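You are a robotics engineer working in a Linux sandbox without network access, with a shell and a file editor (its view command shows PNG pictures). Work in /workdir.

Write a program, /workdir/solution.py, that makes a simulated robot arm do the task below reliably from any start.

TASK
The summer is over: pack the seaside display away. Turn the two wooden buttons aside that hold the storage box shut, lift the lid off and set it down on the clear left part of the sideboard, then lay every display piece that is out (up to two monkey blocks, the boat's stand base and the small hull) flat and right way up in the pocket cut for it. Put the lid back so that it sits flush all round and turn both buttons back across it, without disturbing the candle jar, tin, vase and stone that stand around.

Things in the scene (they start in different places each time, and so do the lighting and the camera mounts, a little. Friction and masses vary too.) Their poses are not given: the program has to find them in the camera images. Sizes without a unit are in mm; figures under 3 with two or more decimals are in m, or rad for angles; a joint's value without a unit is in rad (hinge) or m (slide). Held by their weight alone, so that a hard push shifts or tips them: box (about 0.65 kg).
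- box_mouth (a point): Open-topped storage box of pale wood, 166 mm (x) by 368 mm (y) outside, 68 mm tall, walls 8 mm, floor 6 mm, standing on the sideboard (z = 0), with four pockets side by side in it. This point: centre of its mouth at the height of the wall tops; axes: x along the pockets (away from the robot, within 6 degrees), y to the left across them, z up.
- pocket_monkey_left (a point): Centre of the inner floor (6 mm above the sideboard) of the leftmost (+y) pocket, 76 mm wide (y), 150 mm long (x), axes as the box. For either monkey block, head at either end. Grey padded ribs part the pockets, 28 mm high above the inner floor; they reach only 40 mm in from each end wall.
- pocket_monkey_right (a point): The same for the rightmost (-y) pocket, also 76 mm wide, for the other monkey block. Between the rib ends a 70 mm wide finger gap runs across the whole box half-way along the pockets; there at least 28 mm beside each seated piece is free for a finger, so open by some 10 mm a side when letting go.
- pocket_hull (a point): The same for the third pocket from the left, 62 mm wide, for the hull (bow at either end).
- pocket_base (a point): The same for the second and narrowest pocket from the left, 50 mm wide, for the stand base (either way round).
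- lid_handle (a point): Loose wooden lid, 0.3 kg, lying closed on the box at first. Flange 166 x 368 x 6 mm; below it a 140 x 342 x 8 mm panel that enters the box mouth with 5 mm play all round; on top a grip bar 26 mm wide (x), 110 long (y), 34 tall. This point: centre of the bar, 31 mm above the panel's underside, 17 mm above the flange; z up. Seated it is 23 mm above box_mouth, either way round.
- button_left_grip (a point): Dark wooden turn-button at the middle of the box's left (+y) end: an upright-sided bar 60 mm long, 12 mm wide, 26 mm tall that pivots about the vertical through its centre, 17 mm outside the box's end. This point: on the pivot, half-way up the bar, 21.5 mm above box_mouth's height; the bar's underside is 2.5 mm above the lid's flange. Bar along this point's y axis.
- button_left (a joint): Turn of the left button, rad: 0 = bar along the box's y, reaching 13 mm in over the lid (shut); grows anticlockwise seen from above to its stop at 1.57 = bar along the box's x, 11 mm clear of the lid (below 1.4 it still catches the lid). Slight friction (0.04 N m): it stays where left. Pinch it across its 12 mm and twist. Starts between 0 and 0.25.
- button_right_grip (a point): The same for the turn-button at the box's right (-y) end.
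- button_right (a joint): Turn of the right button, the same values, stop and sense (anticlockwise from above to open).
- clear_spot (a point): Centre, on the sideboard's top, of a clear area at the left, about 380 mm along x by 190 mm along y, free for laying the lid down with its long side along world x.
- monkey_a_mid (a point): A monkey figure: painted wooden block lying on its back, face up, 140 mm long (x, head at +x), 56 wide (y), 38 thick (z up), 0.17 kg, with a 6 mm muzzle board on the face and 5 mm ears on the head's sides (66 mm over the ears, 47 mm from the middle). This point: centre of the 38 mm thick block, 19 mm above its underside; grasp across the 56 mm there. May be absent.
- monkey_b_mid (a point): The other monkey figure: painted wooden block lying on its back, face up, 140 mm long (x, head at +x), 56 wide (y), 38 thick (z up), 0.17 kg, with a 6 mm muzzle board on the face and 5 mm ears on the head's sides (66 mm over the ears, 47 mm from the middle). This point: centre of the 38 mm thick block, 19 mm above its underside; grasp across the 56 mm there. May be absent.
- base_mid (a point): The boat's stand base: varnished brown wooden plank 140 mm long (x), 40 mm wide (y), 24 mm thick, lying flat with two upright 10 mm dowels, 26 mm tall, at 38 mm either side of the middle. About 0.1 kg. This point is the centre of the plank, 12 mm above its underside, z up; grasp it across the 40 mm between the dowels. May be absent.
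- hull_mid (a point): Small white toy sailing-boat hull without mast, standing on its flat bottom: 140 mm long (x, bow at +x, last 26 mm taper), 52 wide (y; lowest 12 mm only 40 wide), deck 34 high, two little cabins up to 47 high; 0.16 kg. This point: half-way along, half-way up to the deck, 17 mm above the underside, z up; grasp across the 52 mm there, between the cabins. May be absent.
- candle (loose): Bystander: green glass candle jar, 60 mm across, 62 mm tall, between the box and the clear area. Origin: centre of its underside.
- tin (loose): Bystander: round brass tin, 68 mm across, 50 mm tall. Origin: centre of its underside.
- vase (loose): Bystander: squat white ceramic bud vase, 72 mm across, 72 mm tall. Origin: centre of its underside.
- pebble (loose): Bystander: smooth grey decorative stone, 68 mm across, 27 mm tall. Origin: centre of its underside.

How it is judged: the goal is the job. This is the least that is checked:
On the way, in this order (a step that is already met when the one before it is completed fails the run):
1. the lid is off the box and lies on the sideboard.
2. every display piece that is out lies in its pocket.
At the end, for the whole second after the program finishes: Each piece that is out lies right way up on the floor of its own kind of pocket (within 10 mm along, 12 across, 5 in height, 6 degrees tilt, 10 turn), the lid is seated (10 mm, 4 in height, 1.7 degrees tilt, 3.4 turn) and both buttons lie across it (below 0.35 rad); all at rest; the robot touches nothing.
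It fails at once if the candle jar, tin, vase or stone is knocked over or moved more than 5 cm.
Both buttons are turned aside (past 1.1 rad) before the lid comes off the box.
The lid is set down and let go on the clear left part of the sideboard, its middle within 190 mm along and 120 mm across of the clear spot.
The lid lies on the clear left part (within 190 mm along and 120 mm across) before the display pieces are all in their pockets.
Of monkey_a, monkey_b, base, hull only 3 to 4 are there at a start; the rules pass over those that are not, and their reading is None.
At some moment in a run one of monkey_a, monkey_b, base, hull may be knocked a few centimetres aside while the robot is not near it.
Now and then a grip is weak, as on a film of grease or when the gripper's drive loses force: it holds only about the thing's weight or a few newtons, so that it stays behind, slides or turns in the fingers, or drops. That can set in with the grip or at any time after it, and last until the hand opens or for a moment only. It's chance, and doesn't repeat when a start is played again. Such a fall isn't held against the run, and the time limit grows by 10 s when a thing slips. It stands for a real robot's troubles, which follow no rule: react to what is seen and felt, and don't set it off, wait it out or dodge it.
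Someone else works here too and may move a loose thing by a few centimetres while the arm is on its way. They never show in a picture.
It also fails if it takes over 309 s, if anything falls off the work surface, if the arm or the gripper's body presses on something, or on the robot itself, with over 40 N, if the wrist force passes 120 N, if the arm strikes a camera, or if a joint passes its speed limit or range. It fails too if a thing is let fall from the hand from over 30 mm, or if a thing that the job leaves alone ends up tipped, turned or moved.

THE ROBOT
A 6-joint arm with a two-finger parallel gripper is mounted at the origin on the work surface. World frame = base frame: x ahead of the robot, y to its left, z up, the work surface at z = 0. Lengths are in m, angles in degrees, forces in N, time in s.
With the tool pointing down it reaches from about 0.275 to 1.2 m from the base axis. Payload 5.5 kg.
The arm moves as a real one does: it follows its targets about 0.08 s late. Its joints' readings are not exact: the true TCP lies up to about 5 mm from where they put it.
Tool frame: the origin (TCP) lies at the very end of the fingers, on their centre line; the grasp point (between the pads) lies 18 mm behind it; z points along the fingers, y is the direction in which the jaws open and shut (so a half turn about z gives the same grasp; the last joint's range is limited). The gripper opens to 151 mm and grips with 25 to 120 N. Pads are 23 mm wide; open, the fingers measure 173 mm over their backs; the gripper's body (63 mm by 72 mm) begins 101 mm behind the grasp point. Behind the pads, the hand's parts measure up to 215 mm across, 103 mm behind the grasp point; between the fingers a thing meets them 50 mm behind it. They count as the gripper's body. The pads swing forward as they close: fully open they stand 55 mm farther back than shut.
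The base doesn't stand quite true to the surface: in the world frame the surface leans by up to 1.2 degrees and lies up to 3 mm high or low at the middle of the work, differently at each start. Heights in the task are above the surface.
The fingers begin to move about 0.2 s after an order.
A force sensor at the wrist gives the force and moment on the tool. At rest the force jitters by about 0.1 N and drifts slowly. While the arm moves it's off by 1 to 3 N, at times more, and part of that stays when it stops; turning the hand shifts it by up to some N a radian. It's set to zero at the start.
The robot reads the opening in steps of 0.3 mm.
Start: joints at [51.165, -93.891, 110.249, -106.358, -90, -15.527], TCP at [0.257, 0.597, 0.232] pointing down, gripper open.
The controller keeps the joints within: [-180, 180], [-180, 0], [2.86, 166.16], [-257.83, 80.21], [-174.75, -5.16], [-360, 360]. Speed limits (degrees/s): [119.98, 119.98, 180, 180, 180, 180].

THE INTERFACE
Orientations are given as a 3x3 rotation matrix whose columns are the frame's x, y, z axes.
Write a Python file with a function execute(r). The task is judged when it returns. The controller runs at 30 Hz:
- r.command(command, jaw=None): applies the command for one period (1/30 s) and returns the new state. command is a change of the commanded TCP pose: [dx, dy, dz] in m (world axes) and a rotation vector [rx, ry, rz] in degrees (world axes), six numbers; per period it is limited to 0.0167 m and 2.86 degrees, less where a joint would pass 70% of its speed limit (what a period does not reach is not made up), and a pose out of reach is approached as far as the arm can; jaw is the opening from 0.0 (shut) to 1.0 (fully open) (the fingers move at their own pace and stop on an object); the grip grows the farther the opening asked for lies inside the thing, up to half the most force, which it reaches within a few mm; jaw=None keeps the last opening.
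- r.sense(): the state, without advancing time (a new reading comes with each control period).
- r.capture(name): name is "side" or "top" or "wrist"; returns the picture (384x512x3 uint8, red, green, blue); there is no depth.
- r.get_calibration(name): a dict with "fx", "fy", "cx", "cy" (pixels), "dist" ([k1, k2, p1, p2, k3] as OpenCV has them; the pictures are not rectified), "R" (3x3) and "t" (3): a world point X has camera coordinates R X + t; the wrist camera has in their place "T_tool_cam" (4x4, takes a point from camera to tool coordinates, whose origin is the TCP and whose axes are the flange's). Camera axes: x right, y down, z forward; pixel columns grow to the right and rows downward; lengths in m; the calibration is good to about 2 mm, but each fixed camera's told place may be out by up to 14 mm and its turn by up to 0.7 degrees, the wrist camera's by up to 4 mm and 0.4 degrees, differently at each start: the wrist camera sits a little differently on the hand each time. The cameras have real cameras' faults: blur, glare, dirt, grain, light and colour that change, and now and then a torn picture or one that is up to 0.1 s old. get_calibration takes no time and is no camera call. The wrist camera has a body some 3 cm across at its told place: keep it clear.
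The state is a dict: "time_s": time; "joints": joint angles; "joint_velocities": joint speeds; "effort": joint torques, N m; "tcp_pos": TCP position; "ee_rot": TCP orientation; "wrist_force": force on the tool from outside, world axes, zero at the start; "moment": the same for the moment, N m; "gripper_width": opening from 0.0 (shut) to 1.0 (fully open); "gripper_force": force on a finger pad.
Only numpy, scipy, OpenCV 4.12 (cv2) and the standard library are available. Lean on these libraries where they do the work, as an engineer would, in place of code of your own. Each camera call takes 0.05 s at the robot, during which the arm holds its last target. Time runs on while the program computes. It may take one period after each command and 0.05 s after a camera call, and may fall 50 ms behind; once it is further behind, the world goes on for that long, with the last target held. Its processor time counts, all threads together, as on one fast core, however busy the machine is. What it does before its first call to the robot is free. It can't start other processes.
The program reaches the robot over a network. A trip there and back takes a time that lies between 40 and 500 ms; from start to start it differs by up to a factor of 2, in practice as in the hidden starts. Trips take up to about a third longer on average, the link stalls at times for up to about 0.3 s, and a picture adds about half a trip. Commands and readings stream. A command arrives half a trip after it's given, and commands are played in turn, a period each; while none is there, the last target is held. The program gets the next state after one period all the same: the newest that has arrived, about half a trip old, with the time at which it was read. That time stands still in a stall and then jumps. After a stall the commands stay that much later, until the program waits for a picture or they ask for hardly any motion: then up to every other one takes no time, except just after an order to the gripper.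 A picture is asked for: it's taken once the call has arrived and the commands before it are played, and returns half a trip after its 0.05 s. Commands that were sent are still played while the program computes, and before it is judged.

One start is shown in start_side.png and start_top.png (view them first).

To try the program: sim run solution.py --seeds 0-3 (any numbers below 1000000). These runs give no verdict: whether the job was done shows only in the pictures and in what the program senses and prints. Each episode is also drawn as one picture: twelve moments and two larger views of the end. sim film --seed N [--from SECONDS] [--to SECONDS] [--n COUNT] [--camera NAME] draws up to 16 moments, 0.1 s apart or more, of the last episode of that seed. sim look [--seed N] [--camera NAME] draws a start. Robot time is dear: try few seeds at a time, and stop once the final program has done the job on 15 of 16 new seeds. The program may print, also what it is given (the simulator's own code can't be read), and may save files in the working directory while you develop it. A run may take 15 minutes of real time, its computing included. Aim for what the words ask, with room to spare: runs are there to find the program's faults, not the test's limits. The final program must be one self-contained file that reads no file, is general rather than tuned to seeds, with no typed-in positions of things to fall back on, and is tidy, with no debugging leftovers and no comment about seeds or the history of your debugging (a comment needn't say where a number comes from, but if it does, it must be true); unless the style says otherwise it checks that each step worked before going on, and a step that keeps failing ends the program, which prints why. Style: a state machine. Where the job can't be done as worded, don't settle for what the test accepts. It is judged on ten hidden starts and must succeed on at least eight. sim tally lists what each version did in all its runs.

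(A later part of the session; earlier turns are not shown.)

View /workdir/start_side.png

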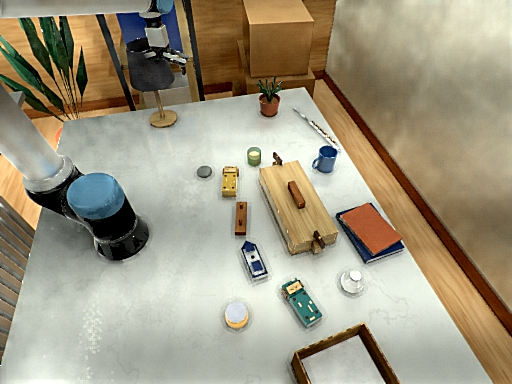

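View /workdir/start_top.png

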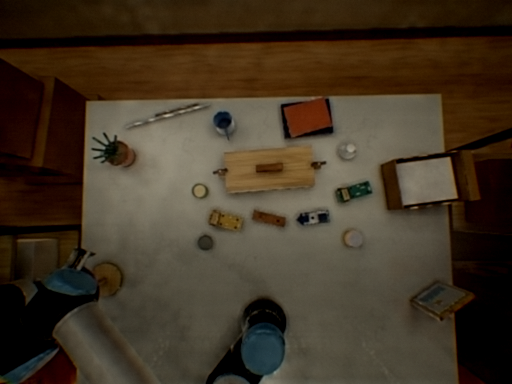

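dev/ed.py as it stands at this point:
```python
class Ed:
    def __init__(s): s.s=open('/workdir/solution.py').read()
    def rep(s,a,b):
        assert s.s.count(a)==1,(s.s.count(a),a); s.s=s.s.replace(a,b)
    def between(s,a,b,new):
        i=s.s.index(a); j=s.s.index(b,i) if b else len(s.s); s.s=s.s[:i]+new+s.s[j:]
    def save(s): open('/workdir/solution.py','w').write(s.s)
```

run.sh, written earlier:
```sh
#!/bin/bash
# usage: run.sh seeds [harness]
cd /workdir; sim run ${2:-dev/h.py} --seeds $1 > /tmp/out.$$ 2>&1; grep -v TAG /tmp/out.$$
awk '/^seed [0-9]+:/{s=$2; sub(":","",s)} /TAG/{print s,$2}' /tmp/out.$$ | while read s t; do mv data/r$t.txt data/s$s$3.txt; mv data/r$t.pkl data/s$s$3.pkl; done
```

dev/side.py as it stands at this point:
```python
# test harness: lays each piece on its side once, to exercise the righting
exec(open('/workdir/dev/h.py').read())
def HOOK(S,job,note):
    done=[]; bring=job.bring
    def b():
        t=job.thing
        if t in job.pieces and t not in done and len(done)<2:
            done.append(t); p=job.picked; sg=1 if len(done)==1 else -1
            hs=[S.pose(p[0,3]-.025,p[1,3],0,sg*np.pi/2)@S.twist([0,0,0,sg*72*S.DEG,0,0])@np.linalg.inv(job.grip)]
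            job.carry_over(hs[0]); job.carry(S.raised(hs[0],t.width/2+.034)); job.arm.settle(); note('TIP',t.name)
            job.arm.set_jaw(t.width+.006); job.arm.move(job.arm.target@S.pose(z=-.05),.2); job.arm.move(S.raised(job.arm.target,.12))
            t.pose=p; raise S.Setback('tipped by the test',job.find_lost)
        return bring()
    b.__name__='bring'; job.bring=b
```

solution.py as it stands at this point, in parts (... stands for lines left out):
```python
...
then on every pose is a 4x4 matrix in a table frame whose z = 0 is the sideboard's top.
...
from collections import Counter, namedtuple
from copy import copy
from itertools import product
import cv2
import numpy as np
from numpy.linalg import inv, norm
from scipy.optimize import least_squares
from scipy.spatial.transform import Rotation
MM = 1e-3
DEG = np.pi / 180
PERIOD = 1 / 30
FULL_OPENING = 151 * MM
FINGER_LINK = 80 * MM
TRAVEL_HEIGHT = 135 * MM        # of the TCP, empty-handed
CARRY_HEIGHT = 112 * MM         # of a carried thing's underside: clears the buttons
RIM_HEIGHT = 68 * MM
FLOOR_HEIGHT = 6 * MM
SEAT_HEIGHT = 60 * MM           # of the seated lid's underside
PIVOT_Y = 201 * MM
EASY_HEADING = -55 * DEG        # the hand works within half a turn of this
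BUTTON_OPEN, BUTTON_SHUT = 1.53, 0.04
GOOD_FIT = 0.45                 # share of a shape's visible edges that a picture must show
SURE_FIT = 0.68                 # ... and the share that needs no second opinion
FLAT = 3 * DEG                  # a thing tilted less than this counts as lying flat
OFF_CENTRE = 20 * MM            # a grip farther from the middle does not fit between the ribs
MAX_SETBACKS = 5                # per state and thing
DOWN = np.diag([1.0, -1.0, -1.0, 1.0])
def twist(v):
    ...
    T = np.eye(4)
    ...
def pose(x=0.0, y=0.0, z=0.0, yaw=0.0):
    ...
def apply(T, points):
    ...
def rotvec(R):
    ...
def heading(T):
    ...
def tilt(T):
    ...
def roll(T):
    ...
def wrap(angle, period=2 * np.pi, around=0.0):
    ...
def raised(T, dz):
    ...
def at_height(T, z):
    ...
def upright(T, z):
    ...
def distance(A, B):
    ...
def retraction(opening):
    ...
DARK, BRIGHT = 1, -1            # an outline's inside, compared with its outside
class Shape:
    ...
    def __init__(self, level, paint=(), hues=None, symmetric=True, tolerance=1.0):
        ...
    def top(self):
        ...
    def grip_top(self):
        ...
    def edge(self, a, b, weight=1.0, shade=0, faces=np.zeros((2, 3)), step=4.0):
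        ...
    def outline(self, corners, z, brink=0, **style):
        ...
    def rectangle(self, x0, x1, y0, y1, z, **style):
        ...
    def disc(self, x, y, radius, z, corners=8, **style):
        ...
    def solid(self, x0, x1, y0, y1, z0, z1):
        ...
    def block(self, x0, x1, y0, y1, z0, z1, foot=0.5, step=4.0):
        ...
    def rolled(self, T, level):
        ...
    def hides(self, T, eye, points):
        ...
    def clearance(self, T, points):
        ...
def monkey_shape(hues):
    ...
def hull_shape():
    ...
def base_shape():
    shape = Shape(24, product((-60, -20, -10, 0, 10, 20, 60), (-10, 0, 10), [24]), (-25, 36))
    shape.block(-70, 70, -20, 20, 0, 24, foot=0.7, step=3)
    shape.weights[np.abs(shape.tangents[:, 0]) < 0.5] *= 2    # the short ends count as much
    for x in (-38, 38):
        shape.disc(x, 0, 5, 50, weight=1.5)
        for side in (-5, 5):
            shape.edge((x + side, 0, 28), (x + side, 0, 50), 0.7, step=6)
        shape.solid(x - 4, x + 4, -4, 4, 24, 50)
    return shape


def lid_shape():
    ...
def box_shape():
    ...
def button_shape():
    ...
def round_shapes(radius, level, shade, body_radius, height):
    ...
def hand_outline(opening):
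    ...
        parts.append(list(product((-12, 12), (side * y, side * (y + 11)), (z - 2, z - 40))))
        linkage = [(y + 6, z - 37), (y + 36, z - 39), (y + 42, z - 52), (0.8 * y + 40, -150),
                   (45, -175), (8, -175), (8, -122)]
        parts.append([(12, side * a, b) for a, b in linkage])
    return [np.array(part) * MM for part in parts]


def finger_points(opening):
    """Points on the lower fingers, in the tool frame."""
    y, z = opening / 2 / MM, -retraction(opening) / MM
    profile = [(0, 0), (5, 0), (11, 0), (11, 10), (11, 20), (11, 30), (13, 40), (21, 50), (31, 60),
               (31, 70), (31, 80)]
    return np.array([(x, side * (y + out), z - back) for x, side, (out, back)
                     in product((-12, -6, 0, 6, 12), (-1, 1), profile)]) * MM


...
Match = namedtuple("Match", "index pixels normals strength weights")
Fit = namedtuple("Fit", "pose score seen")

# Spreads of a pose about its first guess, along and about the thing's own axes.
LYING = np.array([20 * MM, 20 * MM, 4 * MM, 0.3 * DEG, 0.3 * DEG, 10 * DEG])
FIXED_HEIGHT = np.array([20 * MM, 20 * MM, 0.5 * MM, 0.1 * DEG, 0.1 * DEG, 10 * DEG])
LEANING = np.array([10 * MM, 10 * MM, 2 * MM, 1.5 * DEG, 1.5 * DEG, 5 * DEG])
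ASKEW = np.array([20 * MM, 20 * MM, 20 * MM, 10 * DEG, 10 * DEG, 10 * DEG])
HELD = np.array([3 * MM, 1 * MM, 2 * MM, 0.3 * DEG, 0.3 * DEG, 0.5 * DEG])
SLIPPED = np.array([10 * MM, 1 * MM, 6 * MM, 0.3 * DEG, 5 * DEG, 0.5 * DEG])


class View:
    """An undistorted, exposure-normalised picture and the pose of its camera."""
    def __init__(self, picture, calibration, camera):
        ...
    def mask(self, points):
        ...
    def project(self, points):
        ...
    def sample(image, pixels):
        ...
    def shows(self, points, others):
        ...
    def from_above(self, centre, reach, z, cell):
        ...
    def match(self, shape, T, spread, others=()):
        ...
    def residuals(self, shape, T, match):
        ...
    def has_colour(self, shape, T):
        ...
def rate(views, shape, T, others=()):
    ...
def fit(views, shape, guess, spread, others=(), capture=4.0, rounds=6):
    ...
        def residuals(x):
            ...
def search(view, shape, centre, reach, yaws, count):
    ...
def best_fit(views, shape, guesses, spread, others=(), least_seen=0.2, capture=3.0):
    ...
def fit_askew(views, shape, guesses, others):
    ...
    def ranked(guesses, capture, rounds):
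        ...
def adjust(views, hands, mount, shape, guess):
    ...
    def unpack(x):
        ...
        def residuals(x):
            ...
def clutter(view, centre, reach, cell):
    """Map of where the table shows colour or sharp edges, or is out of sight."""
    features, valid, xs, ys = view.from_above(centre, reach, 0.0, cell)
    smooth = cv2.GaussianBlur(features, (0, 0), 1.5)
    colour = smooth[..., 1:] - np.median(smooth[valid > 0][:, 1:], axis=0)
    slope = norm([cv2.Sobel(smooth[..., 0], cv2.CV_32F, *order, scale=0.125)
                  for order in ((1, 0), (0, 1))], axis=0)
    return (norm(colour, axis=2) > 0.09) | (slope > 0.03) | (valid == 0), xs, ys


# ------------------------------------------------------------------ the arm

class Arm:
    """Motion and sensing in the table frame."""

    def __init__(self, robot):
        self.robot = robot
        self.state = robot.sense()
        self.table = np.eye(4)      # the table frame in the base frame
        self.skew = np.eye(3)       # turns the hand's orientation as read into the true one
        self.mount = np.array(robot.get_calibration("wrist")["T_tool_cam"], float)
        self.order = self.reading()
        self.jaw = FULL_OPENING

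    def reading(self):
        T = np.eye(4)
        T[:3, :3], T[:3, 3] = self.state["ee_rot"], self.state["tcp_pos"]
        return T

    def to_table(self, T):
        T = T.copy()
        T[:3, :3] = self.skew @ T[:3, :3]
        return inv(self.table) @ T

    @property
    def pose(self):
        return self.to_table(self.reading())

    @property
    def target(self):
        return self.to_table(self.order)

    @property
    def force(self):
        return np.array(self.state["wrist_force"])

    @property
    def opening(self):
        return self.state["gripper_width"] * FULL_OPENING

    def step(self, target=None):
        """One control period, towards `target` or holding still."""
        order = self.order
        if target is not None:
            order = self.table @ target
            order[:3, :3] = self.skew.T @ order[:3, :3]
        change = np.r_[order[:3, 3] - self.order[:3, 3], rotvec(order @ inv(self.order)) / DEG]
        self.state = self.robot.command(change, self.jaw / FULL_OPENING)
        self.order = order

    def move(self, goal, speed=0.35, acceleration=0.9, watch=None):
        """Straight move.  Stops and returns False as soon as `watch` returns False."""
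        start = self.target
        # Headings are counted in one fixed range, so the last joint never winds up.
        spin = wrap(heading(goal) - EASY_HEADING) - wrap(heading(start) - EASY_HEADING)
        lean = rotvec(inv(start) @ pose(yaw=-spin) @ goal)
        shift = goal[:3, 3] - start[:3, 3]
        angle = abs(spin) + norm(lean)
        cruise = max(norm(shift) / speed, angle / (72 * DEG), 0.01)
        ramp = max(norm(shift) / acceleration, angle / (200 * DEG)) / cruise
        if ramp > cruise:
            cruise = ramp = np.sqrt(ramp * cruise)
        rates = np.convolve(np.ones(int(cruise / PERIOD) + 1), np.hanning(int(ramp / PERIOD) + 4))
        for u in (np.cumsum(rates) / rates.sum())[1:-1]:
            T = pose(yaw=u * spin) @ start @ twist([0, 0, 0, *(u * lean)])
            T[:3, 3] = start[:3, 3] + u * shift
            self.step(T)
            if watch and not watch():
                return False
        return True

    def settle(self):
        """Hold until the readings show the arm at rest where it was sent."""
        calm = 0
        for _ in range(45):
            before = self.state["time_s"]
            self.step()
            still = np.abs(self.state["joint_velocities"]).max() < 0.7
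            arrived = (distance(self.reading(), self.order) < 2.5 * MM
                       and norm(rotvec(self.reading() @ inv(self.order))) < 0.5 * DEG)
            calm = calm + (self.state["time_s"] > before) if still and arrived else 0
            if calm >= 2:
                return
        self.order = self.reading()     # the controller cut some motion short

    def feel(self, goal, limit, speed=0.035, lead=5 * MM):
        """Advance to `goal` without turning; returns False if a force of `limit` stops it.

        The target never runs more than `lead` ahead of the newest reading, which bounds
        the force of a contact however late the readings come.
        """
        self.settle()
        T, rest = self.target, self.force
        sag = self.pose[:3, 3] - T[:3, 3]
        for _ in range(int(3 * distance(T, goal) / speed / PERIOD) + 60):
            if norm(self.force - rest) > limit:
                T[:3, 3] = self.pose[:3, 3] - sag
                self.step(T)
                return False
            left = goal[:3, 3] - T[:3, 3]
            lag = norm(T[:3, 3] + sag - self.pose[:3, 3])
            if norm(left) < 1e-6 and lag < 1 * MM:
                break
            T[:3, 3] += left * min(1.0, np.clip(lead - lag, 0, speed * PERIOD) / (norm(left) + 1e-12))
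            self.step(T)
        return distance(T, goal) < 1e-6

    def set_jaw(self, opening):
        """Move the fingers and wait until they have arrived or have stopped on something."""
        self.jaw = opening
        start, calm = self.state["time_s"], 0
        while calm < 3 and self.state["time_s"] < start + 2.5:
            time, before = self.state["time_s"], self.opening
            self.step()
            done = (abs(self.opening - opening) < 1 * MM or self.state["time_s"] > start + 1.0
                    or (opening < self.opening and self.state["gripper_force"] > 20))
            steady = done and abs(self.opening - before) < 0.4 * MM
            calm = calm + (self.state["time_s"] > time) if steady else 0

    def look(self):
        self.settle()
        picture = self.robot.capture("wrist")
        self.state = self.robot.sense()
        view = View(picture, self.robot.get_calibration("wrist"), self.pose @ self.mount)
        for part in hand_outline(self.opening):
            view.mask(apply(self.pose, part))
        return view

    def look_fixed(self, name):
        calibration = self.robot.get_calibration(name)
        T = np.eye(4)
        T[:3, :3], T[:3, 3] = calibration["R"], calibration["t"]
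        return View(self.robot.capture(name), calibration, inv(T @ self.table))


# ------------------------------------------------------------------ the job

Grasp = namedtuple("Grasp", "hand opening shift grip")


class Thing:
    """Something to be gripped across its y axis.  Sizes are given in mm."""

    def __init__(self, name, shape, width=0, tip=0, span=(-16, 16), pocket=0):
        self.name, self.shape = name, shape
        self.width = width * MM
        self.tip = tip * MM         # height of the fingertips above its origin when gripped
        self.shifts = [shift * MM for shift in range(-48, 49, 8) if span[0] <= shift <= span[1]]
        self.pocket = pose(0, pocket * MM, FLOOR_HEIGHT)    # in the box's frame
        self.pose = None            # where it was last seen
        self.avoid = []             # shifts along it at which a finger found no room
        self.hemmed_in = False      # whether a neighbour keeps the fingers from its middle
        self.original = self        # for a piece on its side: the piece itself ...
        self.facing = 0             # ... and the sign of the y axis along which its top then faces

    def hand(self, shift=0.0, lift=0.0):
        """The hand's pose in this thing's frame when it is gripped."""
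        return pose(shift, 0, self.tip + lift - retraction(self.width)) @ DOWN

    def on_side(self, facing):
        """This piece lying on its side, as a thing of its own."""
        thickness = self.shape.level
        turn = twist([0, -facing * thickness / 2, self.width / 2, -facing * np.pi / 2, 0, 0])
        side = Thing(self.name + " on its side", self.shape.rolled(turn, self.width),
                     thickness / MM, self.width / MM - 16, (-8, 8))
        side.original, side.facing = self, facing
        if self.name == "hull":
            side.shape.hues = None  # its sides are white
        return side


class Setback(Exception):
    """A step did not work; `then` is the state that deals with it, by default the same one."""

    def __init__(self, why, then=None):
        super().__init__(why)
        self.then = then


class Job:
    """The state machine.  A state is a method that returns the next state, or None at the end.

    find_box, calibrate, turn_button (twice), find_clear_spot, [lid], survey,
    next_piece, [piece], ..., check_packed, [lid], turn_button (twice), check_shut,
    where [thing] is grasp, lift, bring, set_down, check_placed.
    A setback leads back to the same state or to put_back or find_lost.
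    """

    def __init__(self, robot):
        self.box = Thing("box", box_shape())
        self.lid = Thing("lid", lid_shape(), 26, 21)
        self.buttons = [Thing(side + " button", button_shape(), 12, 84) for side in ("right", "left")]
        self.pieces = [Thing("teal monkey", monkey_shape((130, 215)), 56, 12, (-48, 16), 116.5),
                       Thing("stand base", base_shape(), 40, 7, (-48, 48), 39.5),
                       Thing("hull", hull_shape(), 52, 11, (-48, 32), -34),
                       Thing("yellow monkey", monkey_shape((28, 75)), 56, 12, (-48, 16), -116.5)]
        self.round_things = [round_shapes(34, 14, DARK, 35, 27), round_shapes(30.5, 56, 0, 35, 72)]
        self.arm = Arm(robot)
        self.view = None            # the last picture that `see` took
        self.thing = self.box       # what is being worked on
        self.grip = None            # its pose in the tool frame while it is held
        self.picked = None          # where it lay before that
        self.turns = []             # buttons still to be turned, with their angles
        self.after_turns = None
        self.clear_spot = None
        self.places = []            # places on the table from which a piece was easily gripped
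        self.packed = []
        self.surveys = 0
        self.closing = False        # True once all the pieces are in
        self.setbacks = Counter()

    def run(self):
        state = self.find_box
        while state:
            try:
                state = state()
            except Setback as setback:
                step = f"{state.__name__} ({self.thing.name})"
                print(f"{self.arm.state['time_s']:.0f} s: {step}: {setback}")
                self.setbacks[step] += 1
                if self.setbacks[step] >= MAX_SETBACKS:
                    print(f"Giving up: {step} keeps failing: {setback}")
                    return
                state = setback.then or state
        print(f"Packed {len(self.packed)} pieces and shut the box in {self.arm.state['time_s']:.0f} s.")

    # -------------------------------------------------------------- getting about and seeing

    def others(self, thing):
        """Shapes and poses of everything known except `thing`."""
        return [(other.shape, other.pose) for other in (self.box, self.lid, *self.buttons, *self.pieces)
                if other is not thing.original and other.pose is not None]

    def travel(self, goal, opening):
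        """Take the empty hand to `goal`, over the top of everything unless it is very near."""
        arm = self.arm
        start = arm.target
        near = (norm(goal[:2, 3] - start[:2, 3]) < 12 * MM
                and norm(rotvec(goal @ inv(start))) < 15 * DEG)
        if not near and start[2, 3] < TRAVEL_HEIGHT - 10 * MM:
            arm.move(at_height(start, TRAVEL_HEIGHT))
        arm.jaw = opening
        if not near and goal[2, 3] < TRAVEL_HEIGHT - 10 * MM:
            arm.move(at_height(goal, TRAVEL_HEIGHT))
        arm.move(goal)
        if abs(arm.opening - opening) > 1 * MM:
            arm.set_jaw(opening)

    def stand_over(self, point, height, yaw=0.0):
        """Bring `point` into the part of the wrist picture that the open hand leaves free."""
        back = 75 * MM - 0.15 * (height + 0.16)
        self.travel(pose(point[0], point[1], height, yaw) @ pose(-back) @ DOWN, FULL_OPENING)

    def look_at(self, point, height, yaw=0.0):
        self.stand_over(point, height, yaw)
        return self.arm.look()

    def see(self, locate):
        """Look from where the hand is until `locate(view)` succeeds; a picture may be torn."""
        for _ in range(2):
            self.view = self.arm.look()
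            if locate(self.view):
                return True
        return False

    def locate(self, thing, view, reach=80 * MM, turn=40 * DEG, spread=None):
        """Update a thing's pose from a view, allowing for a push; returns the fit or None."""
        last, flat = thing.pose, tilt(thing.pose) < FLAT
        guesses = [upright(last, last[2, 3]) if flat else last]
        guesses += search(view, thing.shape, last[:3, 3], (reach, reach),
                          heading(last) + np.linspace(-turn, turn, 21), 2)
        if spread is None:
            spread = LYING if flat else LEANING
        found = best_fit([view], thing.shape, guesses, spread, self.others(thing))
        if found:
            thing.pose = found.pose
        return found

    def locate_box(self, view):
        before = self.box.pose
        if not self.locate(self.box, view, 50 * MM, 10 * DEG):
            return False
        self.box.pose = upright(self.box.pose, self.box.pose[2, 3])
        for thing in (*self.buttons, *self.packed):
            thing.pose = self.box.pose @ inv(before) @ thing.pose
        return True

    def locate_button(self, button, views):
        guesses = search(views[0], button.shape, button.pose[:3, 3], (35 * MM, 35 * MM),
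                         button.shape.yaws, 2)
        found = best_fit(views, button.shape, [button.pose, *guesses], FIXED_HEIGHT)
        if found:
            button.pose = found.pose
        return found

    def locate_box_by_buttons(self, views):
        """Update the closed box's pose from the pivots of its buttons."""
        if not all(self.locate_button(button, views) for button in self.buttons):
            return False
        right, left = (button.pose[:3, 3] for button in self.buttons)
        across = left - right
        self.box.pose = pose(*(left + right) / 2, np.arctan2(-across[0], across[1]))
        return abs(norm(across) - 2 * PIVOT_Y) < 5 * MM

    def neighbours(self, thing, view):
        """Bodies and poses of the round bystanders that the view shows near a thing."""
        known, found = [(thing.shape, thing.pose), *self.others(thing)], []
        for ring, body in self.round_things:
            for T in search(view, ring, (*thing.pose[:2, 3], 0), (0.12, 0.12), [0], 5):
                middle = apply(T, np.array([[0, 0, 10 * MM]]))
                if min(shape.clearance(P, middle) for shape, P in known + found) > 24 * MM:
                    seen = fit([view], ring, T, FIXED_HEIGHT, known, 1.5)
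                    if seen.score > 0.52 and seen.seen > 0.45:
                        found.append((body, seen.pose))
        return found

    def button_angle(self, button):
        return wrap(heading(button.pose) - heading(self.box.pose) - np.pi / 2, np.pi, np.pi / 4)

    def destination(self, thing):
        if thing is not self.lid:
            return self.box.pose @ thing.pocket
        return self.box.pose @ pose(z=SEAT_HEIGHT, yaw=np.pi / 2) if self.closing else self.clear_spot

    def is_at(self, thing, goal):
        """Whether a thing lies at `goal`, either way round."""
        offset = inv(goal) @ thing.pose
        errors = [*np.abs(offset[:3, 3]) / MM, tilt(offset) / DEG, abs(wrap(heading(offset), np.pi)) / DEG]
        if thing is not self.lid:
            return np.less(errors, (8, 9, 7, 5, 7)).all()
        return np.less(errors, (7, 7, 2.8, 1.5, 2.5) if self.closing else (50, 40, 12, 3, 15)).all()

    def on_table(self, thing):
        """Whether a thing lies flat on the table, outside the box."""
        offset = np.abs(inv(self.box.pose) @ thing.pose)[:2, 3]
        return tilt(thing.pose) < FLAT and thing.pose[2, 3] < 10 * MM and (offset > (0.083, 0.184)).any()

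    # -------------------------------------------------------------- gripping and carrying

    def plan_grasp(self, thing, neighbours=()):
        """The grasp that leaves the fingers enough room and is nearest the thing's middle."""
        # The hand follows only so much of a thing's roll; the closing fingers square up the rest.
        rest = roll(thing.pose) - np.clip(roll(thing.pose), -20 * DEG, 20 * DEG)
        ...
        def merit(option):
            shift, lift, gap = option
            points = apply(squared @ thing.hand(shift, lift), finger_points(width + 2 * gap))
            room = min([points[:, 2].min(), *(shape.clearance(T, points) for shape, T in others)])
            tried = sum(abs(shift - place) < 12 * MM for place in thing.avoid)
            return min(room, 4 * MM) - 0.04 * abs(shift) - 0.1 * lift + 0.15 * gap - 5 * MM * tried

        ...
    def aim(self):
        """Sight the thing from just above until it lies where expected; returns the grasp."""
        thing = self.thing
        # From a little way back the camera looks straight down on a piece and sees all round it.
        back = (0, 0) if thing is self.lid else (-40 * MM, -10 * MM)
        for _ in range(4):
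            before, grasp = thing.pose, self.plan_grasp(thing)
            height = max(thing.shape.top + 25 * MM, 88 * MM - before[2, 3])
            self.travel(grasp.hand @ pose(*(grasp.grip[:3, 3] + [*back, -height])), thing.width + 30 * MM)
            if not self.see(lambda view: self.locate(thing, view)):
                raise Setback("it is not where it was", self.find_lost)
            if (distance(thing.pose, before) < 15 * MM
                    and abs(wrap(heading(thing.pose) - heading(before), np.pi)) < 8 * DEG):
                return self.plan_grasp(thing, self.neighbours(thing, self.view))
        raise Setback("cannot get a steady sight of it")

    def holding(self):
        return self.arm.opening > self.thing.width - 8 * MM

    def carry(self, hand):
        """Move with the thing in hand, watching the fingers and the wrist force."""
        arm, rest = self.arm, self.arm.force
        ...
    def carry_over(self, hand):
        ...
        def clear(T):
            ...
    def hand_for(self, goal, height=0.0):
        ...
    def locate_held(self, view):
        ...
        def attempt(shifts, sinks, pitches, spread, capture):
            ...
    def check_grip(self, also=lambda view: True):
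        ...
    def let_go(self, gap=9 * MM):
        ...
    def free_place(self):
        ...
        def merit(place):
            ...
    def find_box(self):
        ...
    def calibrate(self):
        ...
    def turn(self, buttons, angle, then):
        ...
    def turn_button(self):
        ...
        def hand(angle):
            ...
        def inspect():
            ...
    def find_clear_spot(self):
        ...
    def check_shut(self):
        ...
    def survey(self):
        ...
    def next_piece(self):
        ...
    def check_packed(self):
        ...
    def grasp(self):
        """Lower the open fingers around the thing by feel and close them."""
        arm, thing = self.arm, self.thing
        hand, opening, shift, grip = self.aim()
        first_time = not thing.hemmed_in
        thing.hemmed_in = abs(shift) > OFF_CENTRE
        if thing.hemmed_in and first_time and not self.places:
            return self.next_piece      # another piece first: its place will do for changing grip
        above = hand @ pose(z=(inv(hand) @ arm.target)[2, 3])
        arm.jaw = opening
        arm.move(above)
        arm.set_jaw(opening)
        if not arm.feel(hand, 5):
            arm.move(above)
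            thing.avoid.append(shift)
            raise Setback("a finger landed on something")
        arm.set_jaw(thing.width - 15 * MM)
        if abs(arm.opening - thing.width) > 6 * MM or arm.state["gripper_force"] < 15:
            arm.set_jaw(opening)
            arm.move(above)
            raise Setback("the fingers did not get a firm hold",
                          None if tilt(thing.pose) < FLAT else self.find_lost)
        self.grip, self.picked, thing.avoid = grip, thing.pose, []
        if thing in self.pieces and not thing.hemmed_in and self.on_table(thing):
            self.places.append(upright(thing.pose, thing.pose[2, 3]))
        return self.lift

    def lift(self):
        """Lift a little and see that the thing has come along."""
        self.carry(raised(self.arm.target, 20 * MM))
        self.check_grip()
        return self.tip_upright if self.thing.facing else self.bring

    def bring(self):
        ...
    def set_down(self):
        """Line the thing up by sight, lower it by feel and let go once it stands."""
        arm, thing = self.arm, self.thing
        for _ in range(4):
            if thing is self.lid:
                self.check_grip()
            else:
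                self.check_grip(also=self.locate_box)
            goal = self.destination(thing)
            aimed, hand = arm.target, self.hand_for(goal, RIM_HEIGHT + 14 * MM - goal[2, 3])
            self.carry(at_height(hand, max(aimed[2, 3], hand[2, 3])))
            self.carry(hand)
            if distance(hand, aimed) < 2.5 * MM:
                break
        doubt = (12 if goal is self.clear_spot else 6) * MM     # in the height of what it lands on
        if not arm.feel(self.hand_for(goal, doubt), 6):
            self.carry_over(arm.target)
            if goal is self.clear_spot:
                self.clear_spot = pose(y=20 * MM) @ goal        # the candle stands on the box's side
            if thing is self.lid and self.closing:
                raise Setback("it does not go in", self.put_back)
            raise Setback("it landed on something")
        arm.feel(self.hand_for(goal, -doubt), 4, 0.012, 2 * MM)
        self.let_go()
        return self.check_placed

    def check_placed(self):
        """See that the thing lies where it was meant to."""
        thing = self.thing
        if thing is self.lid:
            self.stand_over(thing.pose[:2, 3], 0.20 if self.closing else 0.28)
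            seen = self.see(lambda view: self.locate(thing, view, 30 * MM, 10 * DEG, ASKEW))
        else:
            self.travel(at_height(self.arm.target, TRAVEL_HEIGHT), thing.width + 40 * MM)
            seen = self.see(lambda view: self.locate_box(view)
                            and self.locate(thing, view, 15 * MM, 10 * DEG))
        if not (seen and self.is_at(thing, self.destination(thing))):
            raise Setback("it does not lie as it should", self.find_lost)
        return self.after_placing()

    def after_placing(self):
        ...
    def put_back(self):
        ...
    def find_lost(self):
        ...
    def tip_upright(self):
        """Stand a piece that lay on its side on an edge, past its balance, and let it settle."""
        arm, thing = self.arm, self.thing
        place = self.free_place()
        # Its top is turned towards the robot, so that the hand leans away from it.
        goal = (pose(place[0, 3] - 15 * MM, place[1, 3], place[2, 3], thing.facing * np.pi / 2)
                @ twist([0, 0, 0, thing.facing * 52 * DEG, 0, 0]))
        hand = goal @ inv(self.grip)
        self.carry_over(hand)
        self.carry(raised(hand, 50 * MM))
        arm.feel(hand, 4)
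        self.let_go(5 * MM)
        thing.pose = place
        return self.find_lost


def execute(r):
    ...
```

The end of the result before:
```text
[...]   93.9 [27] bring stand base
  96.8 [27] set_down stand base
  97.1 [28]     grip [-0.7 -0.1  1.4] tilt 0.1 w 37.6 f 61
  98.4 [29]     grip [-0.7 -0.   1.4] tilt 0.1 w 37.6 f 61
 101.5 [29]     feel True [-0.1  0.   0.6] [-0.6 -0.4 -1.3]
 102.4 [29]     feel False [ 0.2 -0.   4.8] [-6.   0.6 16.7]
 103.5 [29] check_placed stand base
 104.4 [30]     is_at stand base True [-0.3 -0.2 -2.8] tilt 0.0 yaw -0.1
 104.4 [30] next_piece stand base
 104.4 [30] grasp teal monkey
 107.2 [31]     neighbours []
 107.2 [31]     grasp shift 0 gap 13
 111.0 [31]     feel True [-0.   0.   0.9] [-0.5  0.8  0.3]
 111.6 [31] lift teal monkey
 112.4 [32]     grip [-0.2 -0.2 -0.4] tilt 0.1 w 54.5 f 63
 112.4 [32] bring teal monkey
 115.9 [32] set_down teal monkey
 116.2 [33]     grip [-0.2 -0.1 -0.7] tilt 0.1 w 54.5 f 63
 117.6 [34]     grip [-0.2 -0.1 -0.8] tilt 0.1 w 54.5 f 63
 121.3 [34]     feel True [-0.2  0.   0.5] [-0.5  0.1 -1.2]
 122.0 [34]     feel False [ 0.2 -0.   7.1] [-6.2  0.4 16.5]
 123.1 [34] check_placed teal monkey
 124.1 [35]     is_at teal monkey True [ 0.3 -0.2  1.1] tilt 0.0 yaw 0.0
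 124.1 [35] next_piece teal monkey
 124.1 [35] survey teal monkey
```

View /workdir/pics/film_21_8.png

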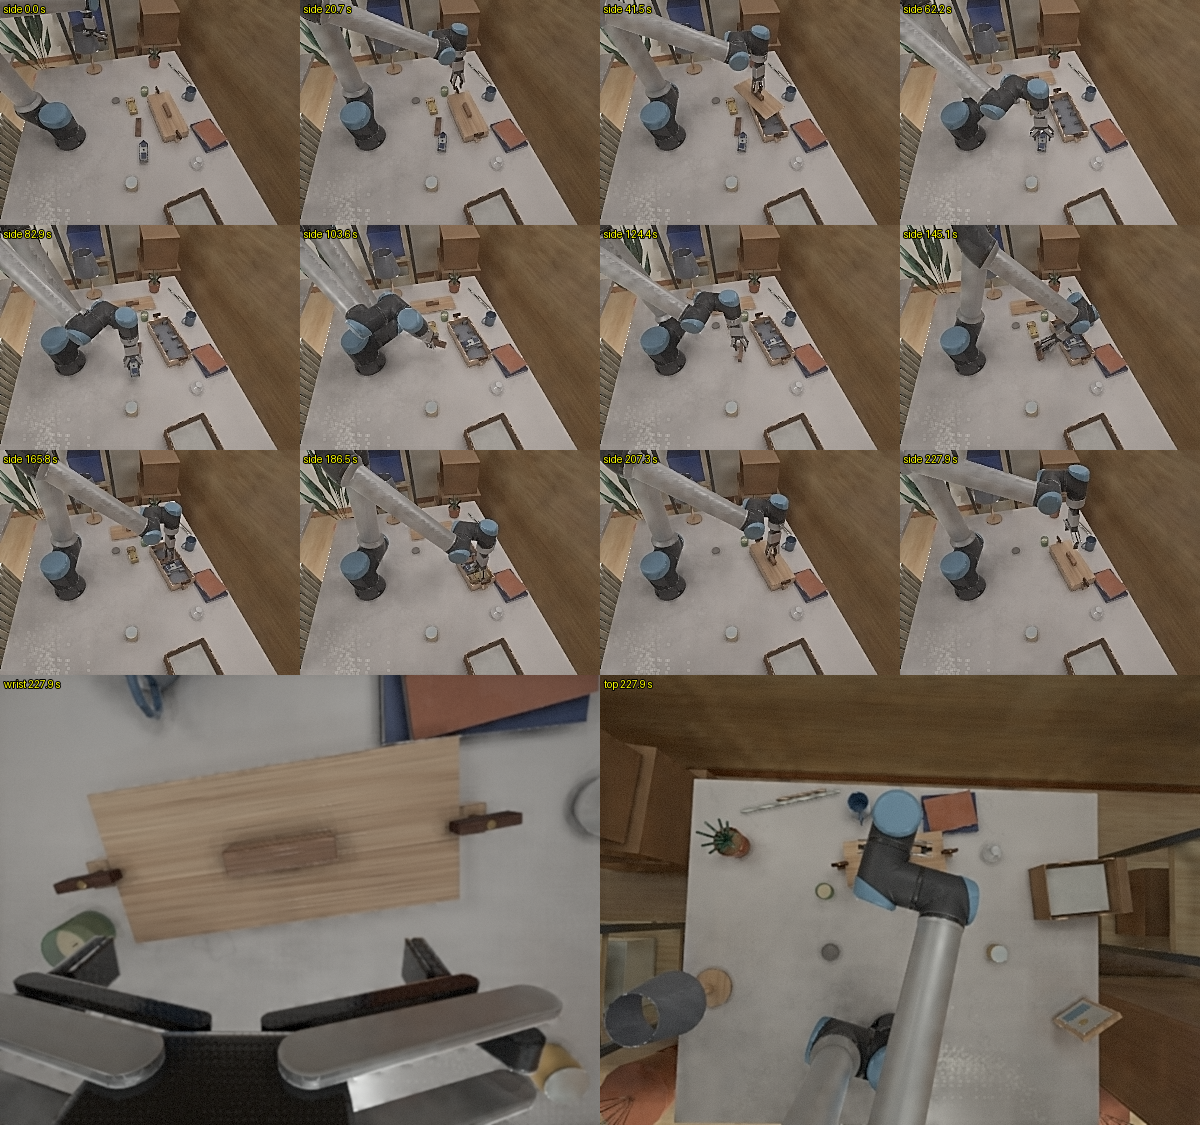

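```bash
cd /workdir/dev; python3 - <<'E'
from ed import Ed
e=Ed()
e.rep("shape.block(-70, 70, -20, 20, 0, 24, foot=0.7, step=3)","shape.block(-69.7, 69.7, -19.8, 19.8, 0, 24, foot=0.7, step=3)")
e.between("def finger_points","\n\n# ---",'''def hand_points(opening):
    """Points on the outside of the fingers and of the hand's body, in the tool frame."""
    y, z = opening / 2 / MM, -retraction(opening) / MM
    profile = [(0, 0), (5, 0), (11, 0), (11, 10), (11, 20), (11, 30), (13, 40), (21, 50), (31, 60),
               (31, 70), (31, 80), (31, 90)]
    fingers = [(x, side * (y + out), z - back) for x, side, (out, back)
               in product((-12, -6, 0, 6, 12), (-1, 1), profile)]
    return np.array([*fingers, *product((-32, 0, 32), (-55, 55), range(-105, -200, -10))]) * MM
''')
e.rep("finger_points(width + 2 * gap))","hand_points(width + 2 * gap))")
e.rep('''        self.state = self.robot.sense()
        view = View(''','''        self.state = self.robot.sense()
        if distance(self.reading(), self.order) > 1.2 * MM:
            self.order = self.reading()
        view = View(''')
e.between("        last, flat = thing.pose, tilt","        found = best_fit([view], thing.shape, guesses, spread, self.others(thing))",'''        last, usual = thing.pose, LEANING
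        if tilt(last) < FLAT:
            last, usual = upright(last, last[2, 3]), LYING
            if thing.original in self.pieces and last[2, 3] < 12 * MM:
                # The surface under a small piece is better known than its distance.
                z = self.box.pose[2, 3] + FLOOR_HEIGHT if self.in_box(thing) else 0.0
                last, usual = at_height(last, z), FIXED_HEIGHT
        guesses = [last, *search(view, thing.shape, last[:3, 3], (reach, reach),
                                 heading(last) + np.linspace(-turn, turn, 21), 2)]
''')
e.rep("found = best_fit([view], thing.shape, guesses, spread, self.others(thing))","found = best_fit([view], thing.shape, guesses, usual if spread is None else spread,\n                         self.others(thing))")
e.between("    def on_table","    # -------------------------------------------------------------- gripping",'''    def in_box(self, thing):
        return (np.abs(inv(self.box.pose) @ thing.pose)[:2, 3] < (0.083, 0.184)).all()

''')
e.rep("if thing in self.pieces and not thing.hemmed_in and self.on_table(thing):\n            self.places.append(upright(thing.pose, thing.pose[2, 3]))",
"if thing in self.pieces and not (thing.hemmed_in or self.in_box(thing)) and tilt(thing.pose) < FLAT:\n            self.places.append(upright(thing.pose, 0))")
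e.rep('''                return self.plan_grasp(thing, self.neighbours(thing, self.view))''','''                near = self.neighbours(thing, self.view)
                self.bystanders += near
                return self.plan_grasp(thing, near)''')
e.rep('''        self.packed = []
''','''        self.bystanders = []        # shapes and poses of those seen near these places
        self.packed = []
''')
e.rep('''        self.check_grip()
        return self.tip_upright if self.thing.facing else self.bring''','''        if self.thing.facing:
            return self.tip_upright
        self.check_grip()
        return self.bring''')
e.between("        place = self.free_place()\n        # Its top","        self.carry_over(hand)\n        self.carry(raised(hand, 50",'''        others = self.others(thing) + self.bystanders
        outline = np.vstack([apply(inv(self.grip), hand_points(thing.width + 10 * MM)), thing.shape.points])
        # Its top is turned towards the robot, so that the hand leans away from the robot.
        lean = pose(yaw=thing.facing * np.pi / 2) @ twist([0, 0, 0, thing.facing * 52 * DEG, 0, 0])

        def merit(spot):
            room = min(shape.clearance(T, apply(spot @ lean, outline)) for shape, T in others)
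            return min(room, 20 * MM) - 0.02 * min(distance(spot, place) for place in self.places)

        spot = max((pose(place[0, 3] - back * MM, place[1, 3] + aside * MM) for place, back, aside
                    in product(self.places, (15, 40, 65, 90), (0, -30, 30))), key=merit)
        if merit(spot) < 3 * MM:
            raise Setback("no room to turn it upright", self.put_back)
        hand = spot @ lean @ inv(self.grip)
''')
e.rep('''        self.carry(raised(hand, 50 * MM))
        arm.feel(hand, 4)
        self.let_go(5 * MM)
        thing.pose = place
''','''        self.carry(raised(hand, 50 * MM))
        arm.feel(hand, 4, 0.02, 3 * MM)
        self.let_go(5 * MM)
''')
e.rep('''        if not (seen and self.is_at(thing, self.destination(thing))):
            raise Setback("it does not lie as it should", self.find_lost)''','''        if not (seen and rate([self.view], thing.shape, thing.pose, self.others(thing)).score > 0.58
                and self.is_at(thing, self.destination(thing))):
            raise Setback("it does not lie as it should", self.find_lost)''')
e.rep('''            self.places.append(upright(thing.pose, 0))
''','''            self.places.append(upright(thing.pose, 0))
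''')
e.rep("    def holding(self):","    def holding(self):")
e.rep("        if self.setbacks[step] >= MAX" if False else "ASKEW = np.array([20","ASKEW = np.array([20")
e.rep("        others = self.others(thing) + self.bystanders\n","        others, places = self.others(thing) + self.bystanders, self.places or [self.free_place()]\n")
e.rep("min(distance(spot, place) for place in self.places)","min(distance(spot, place) for place in places)")
e.rep("in product(self.places, (15","in product(places, (15")
e.save()
E
cat > side.py <<'E'
# test harness: lays pieces on their sides, to exercise the righting
exec(open('/workdir/dev/h.py').read())
def HOOK(S,job,note):
    done=[]; bring=job.bring
    def b():
        t=job.thing
        if t in job.pieces and t not in done and len(done)<2 and abs(job.picked[1,3]+.15)<.3:
            done.append(t); p=job.picked; sg=1 if len(done)==1 else -1
            h=S.pose(p[0,3]-.05,p[1,3],0,sg*np.pi/2)@S.twist([0,0,0,-sg*76*S.DEG,0,0])@np.linalg.inv(job.grip)
            if (h@S.pose(z=-.1))[0,3]<h[0,3]: h=S.pose(p[0,3]-.05,p[1,3],0,sg*np.pi/2)@S.twist([0,0,0,sg*76*S.DEG,0,0])@np.linalg.inv(job.grip)
            h=S.at_height(h,.085 if p[0,3]<.5 else .06)
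            job.carry_over(h); job.carry(h); job.arm.settle(); note('TIP',t.name)
            job.arm.jaw=t.width+.002; job.arm.move(job.arm.target@S.pose(z=-.02),.1); job.arm.set_jaw(t.width+.002); job.arm.move(S.raised(job.arm.target,.12))
            t.pose=p; raise S.Setback('tipped by the test',job.find_lost)
        return bring()
    b.__name__='bring'; job.bring=b
E
python3 - <<'E'
s=open('side.py').read()
i=s.index("            h=S.pose"); j=s.index("            t.pose=p")
s=s[:i]+'''            # second grip high on the piece is not possible, so lean it well past its balance and open wide
            h=S.pose(p[0,3]-.07,p[1,3],0,sg*np.pi/2)@S.twist([0,0,0,sg*80*S.DEG,0,0])@np.linalg.inv(job.grip)
            h=S.at_height(h,.105)
            job.carry_over(h); job.carry(h); job.arm.settle(); note('TIP',t.name)
            job.arm.set_jaw(t.width+.002)
            job.arm.move(job.arm.target@S.pose(z=-.06),.35,4.); job.arm.move(S.raised(job.arm.target,.12))
'''+s[j:]
open('side_unused.py','w').write(s)
E
rm side_unused.py
cat > side.py <<'E'
# test harness: topples pieces onto their sides with a sideways release, to exercise the righting
exec(open('/workdir/dev/h.py').read())
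def HOOK(S,job,note):
    done=[]; bring=job.bring
    def b():
        t=job.thing
        if t in job.pieces and t not in done and len(done)<2 and abs(job.picked[1,3]+.15)<.3:
            done.append(t); p=job.picked; arm=job.arm; sg=1 if len(done)==1 else -1
            # grip it by its two ends and pitch the hand through a quarter turn
            arm.feel(S.at_height(arm.target,(p@t.hand())[2,3]),6); job.let_go()
            mid=S.upright(p,0)@S.pose(z=t.shape.level/2); back=S.retraction(.14)
            def hand(a,z): return S.raised(mid,z)@S.twist([0,0,0,a*S.DEG,0,0])@S.pose(yaw=np.pi/2*sg)@S.pose(z=-back-.008)@S.DOWN
            a=40 if (hand(40,0)@S.pose(z=-.1))[0,3]>mid[0,3] else -40
            job.travel(hand(0,.17),.151); arm.move(hand(a,.1)); arm.feel(hand(a,0),6); arm.set_jaw(.12); arm.move(hand(a,.05)); arm.move(hand(-a*.85,.05))
            arm.feel(hand(-a*.85,.012),5); note('TIP',t.name); arm.set_jaw(.151); arm.move(S.raised(arm.target,.12))
            t.pose=p; raise S.Setback('tipped by the test',job.find_lost)
        return bring()
    b.__name__='bring'; job.bring=b
E
cat > lid.py <<'E'
# test harness: opens the fingers once on each of the lid's two journeys
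exec(open('/workdir/dev/h.py').read())
def HOOK(S,job,note):
    rng=np.random.default_rng(int(abs(job.arm.robot.cal['top']['t'][0])*1e6)); plan={}; done=[]; st=dict(n=0)
    cmd=job.arm.robot.command
    def command(c,j):
        t=job.thing
        if job.grip is not None and t is job.lid and job.closing not in done:
            d=plan.setdefault(job.closing,rng.uniform(.02,.46))
            P=job.arm.pose@job.grip
            if np.linalg.norm((P-job.destination(t))[:2,3])<d and P[2,3]>.1:
                done.append(job.closing); st['n']=10; note('DROP',t.name,P[:3,3]*1e3,'%.0f'%(d*1e3))
        if st['n']: st['n']-=1; j=(t.width+.004)/.151
        return cmd(c,j)
    job.arm.robot.command=command
E
cd ..; (dev/run.sh 10-11 dev/lid.py l > /tmp/a.txt &  dev/run.sh 8-9 dev/side.py s > /tmp/b.txt ; wait); cat /tmp/a.txt /tmp/b.txt
```

```text
seed 10: ran (178.54 s, 15.4 s of it while the program computed)
  peaks (forces smoothed over 0.04 s; joint_speed as a share of its limit): {'wrist_N': 23.31, 'joint_speed': 0.56}; upsets: ['base knocked at 17.6 s']
  printed:
    36 s: bring (lid): it fell out of the hand
    138 s: bring (lid): it fell out of the hand
    Packed 3 pieces and shut the box in 177 s.
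seed 11: ran (191.98 s, 13.06 s of it while the program computed)
  peaks (forces smoothed over 0.04 s; joint_speed as a share of its limit): {'wrist_N': 22.43, 'joint_speed': 0.56}; upsets: ['base knocked at 24.0 s']
  printed:
    36 s: bring (lid): it fell out of the hand
    151 s: bring (lid): it fell out of the hand
    Packed 4 pieces and shut the box in 190 s.
seed 10 drawn, picture: /workdir/pics/film_23_10.png
seed 11 drawn, picture: /workdir/pics/film_23_11.png
2 run
seed 8: ran (213.67 s, 13.67 s of it while the program computed)
  peaks (forces smoothed over 0.04 s; joint_speed as a share of its limit): {'wrist_N': 99.37, 'joint_speed': 0.61}; upsets: ['hull knocked at 16.1 s', 'monkey_b was moved 16 mm at 125.2 s']
  printed:
    77 s: bring (hull): tipped by the test
    150 s: bring (stand base): tipped by the test
    166 s: lift (stand base): it does not sit squarely in the fingers
    182 s: grasp (stand base): the fingers did not get a firm hold
    190 s: grasp (stand base): the fingers did not get a firm hold
    197 s: grasp (stand base): the fingers did not get a firm hold
    205 s: grasp (stand base): the fingers did not get a firm hold
    212 s: grasp (stand base): the fingers did not get a firm hold
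    Giving up: grasp (stand base) keeps failing: the fingers did not get a firm hold
seed 9: ran (246.49 s, 18.46 s of it while the program computed)
  peaks (forces smoothed over 0.04 s; joint_speed as a share of its limit): {'wrist_N': 43.23, 'joint_speed': 0.7}; upsets: ['monkey_a was moved 22 mm at 13.6 s', 'hull knocked at 40.5 s']
  printed:
    71 s: bring (teal monkey): tipped by the test
    141 s: bring (hull): tipped by the test
    Packed 3 pieces and shut the box in 245 s.
seed 8 drawn, picture: /workdir/pics/film_25_8.png
seed 9 drawn, picture: /workdir/pics/film_25_9.png
2 run
```

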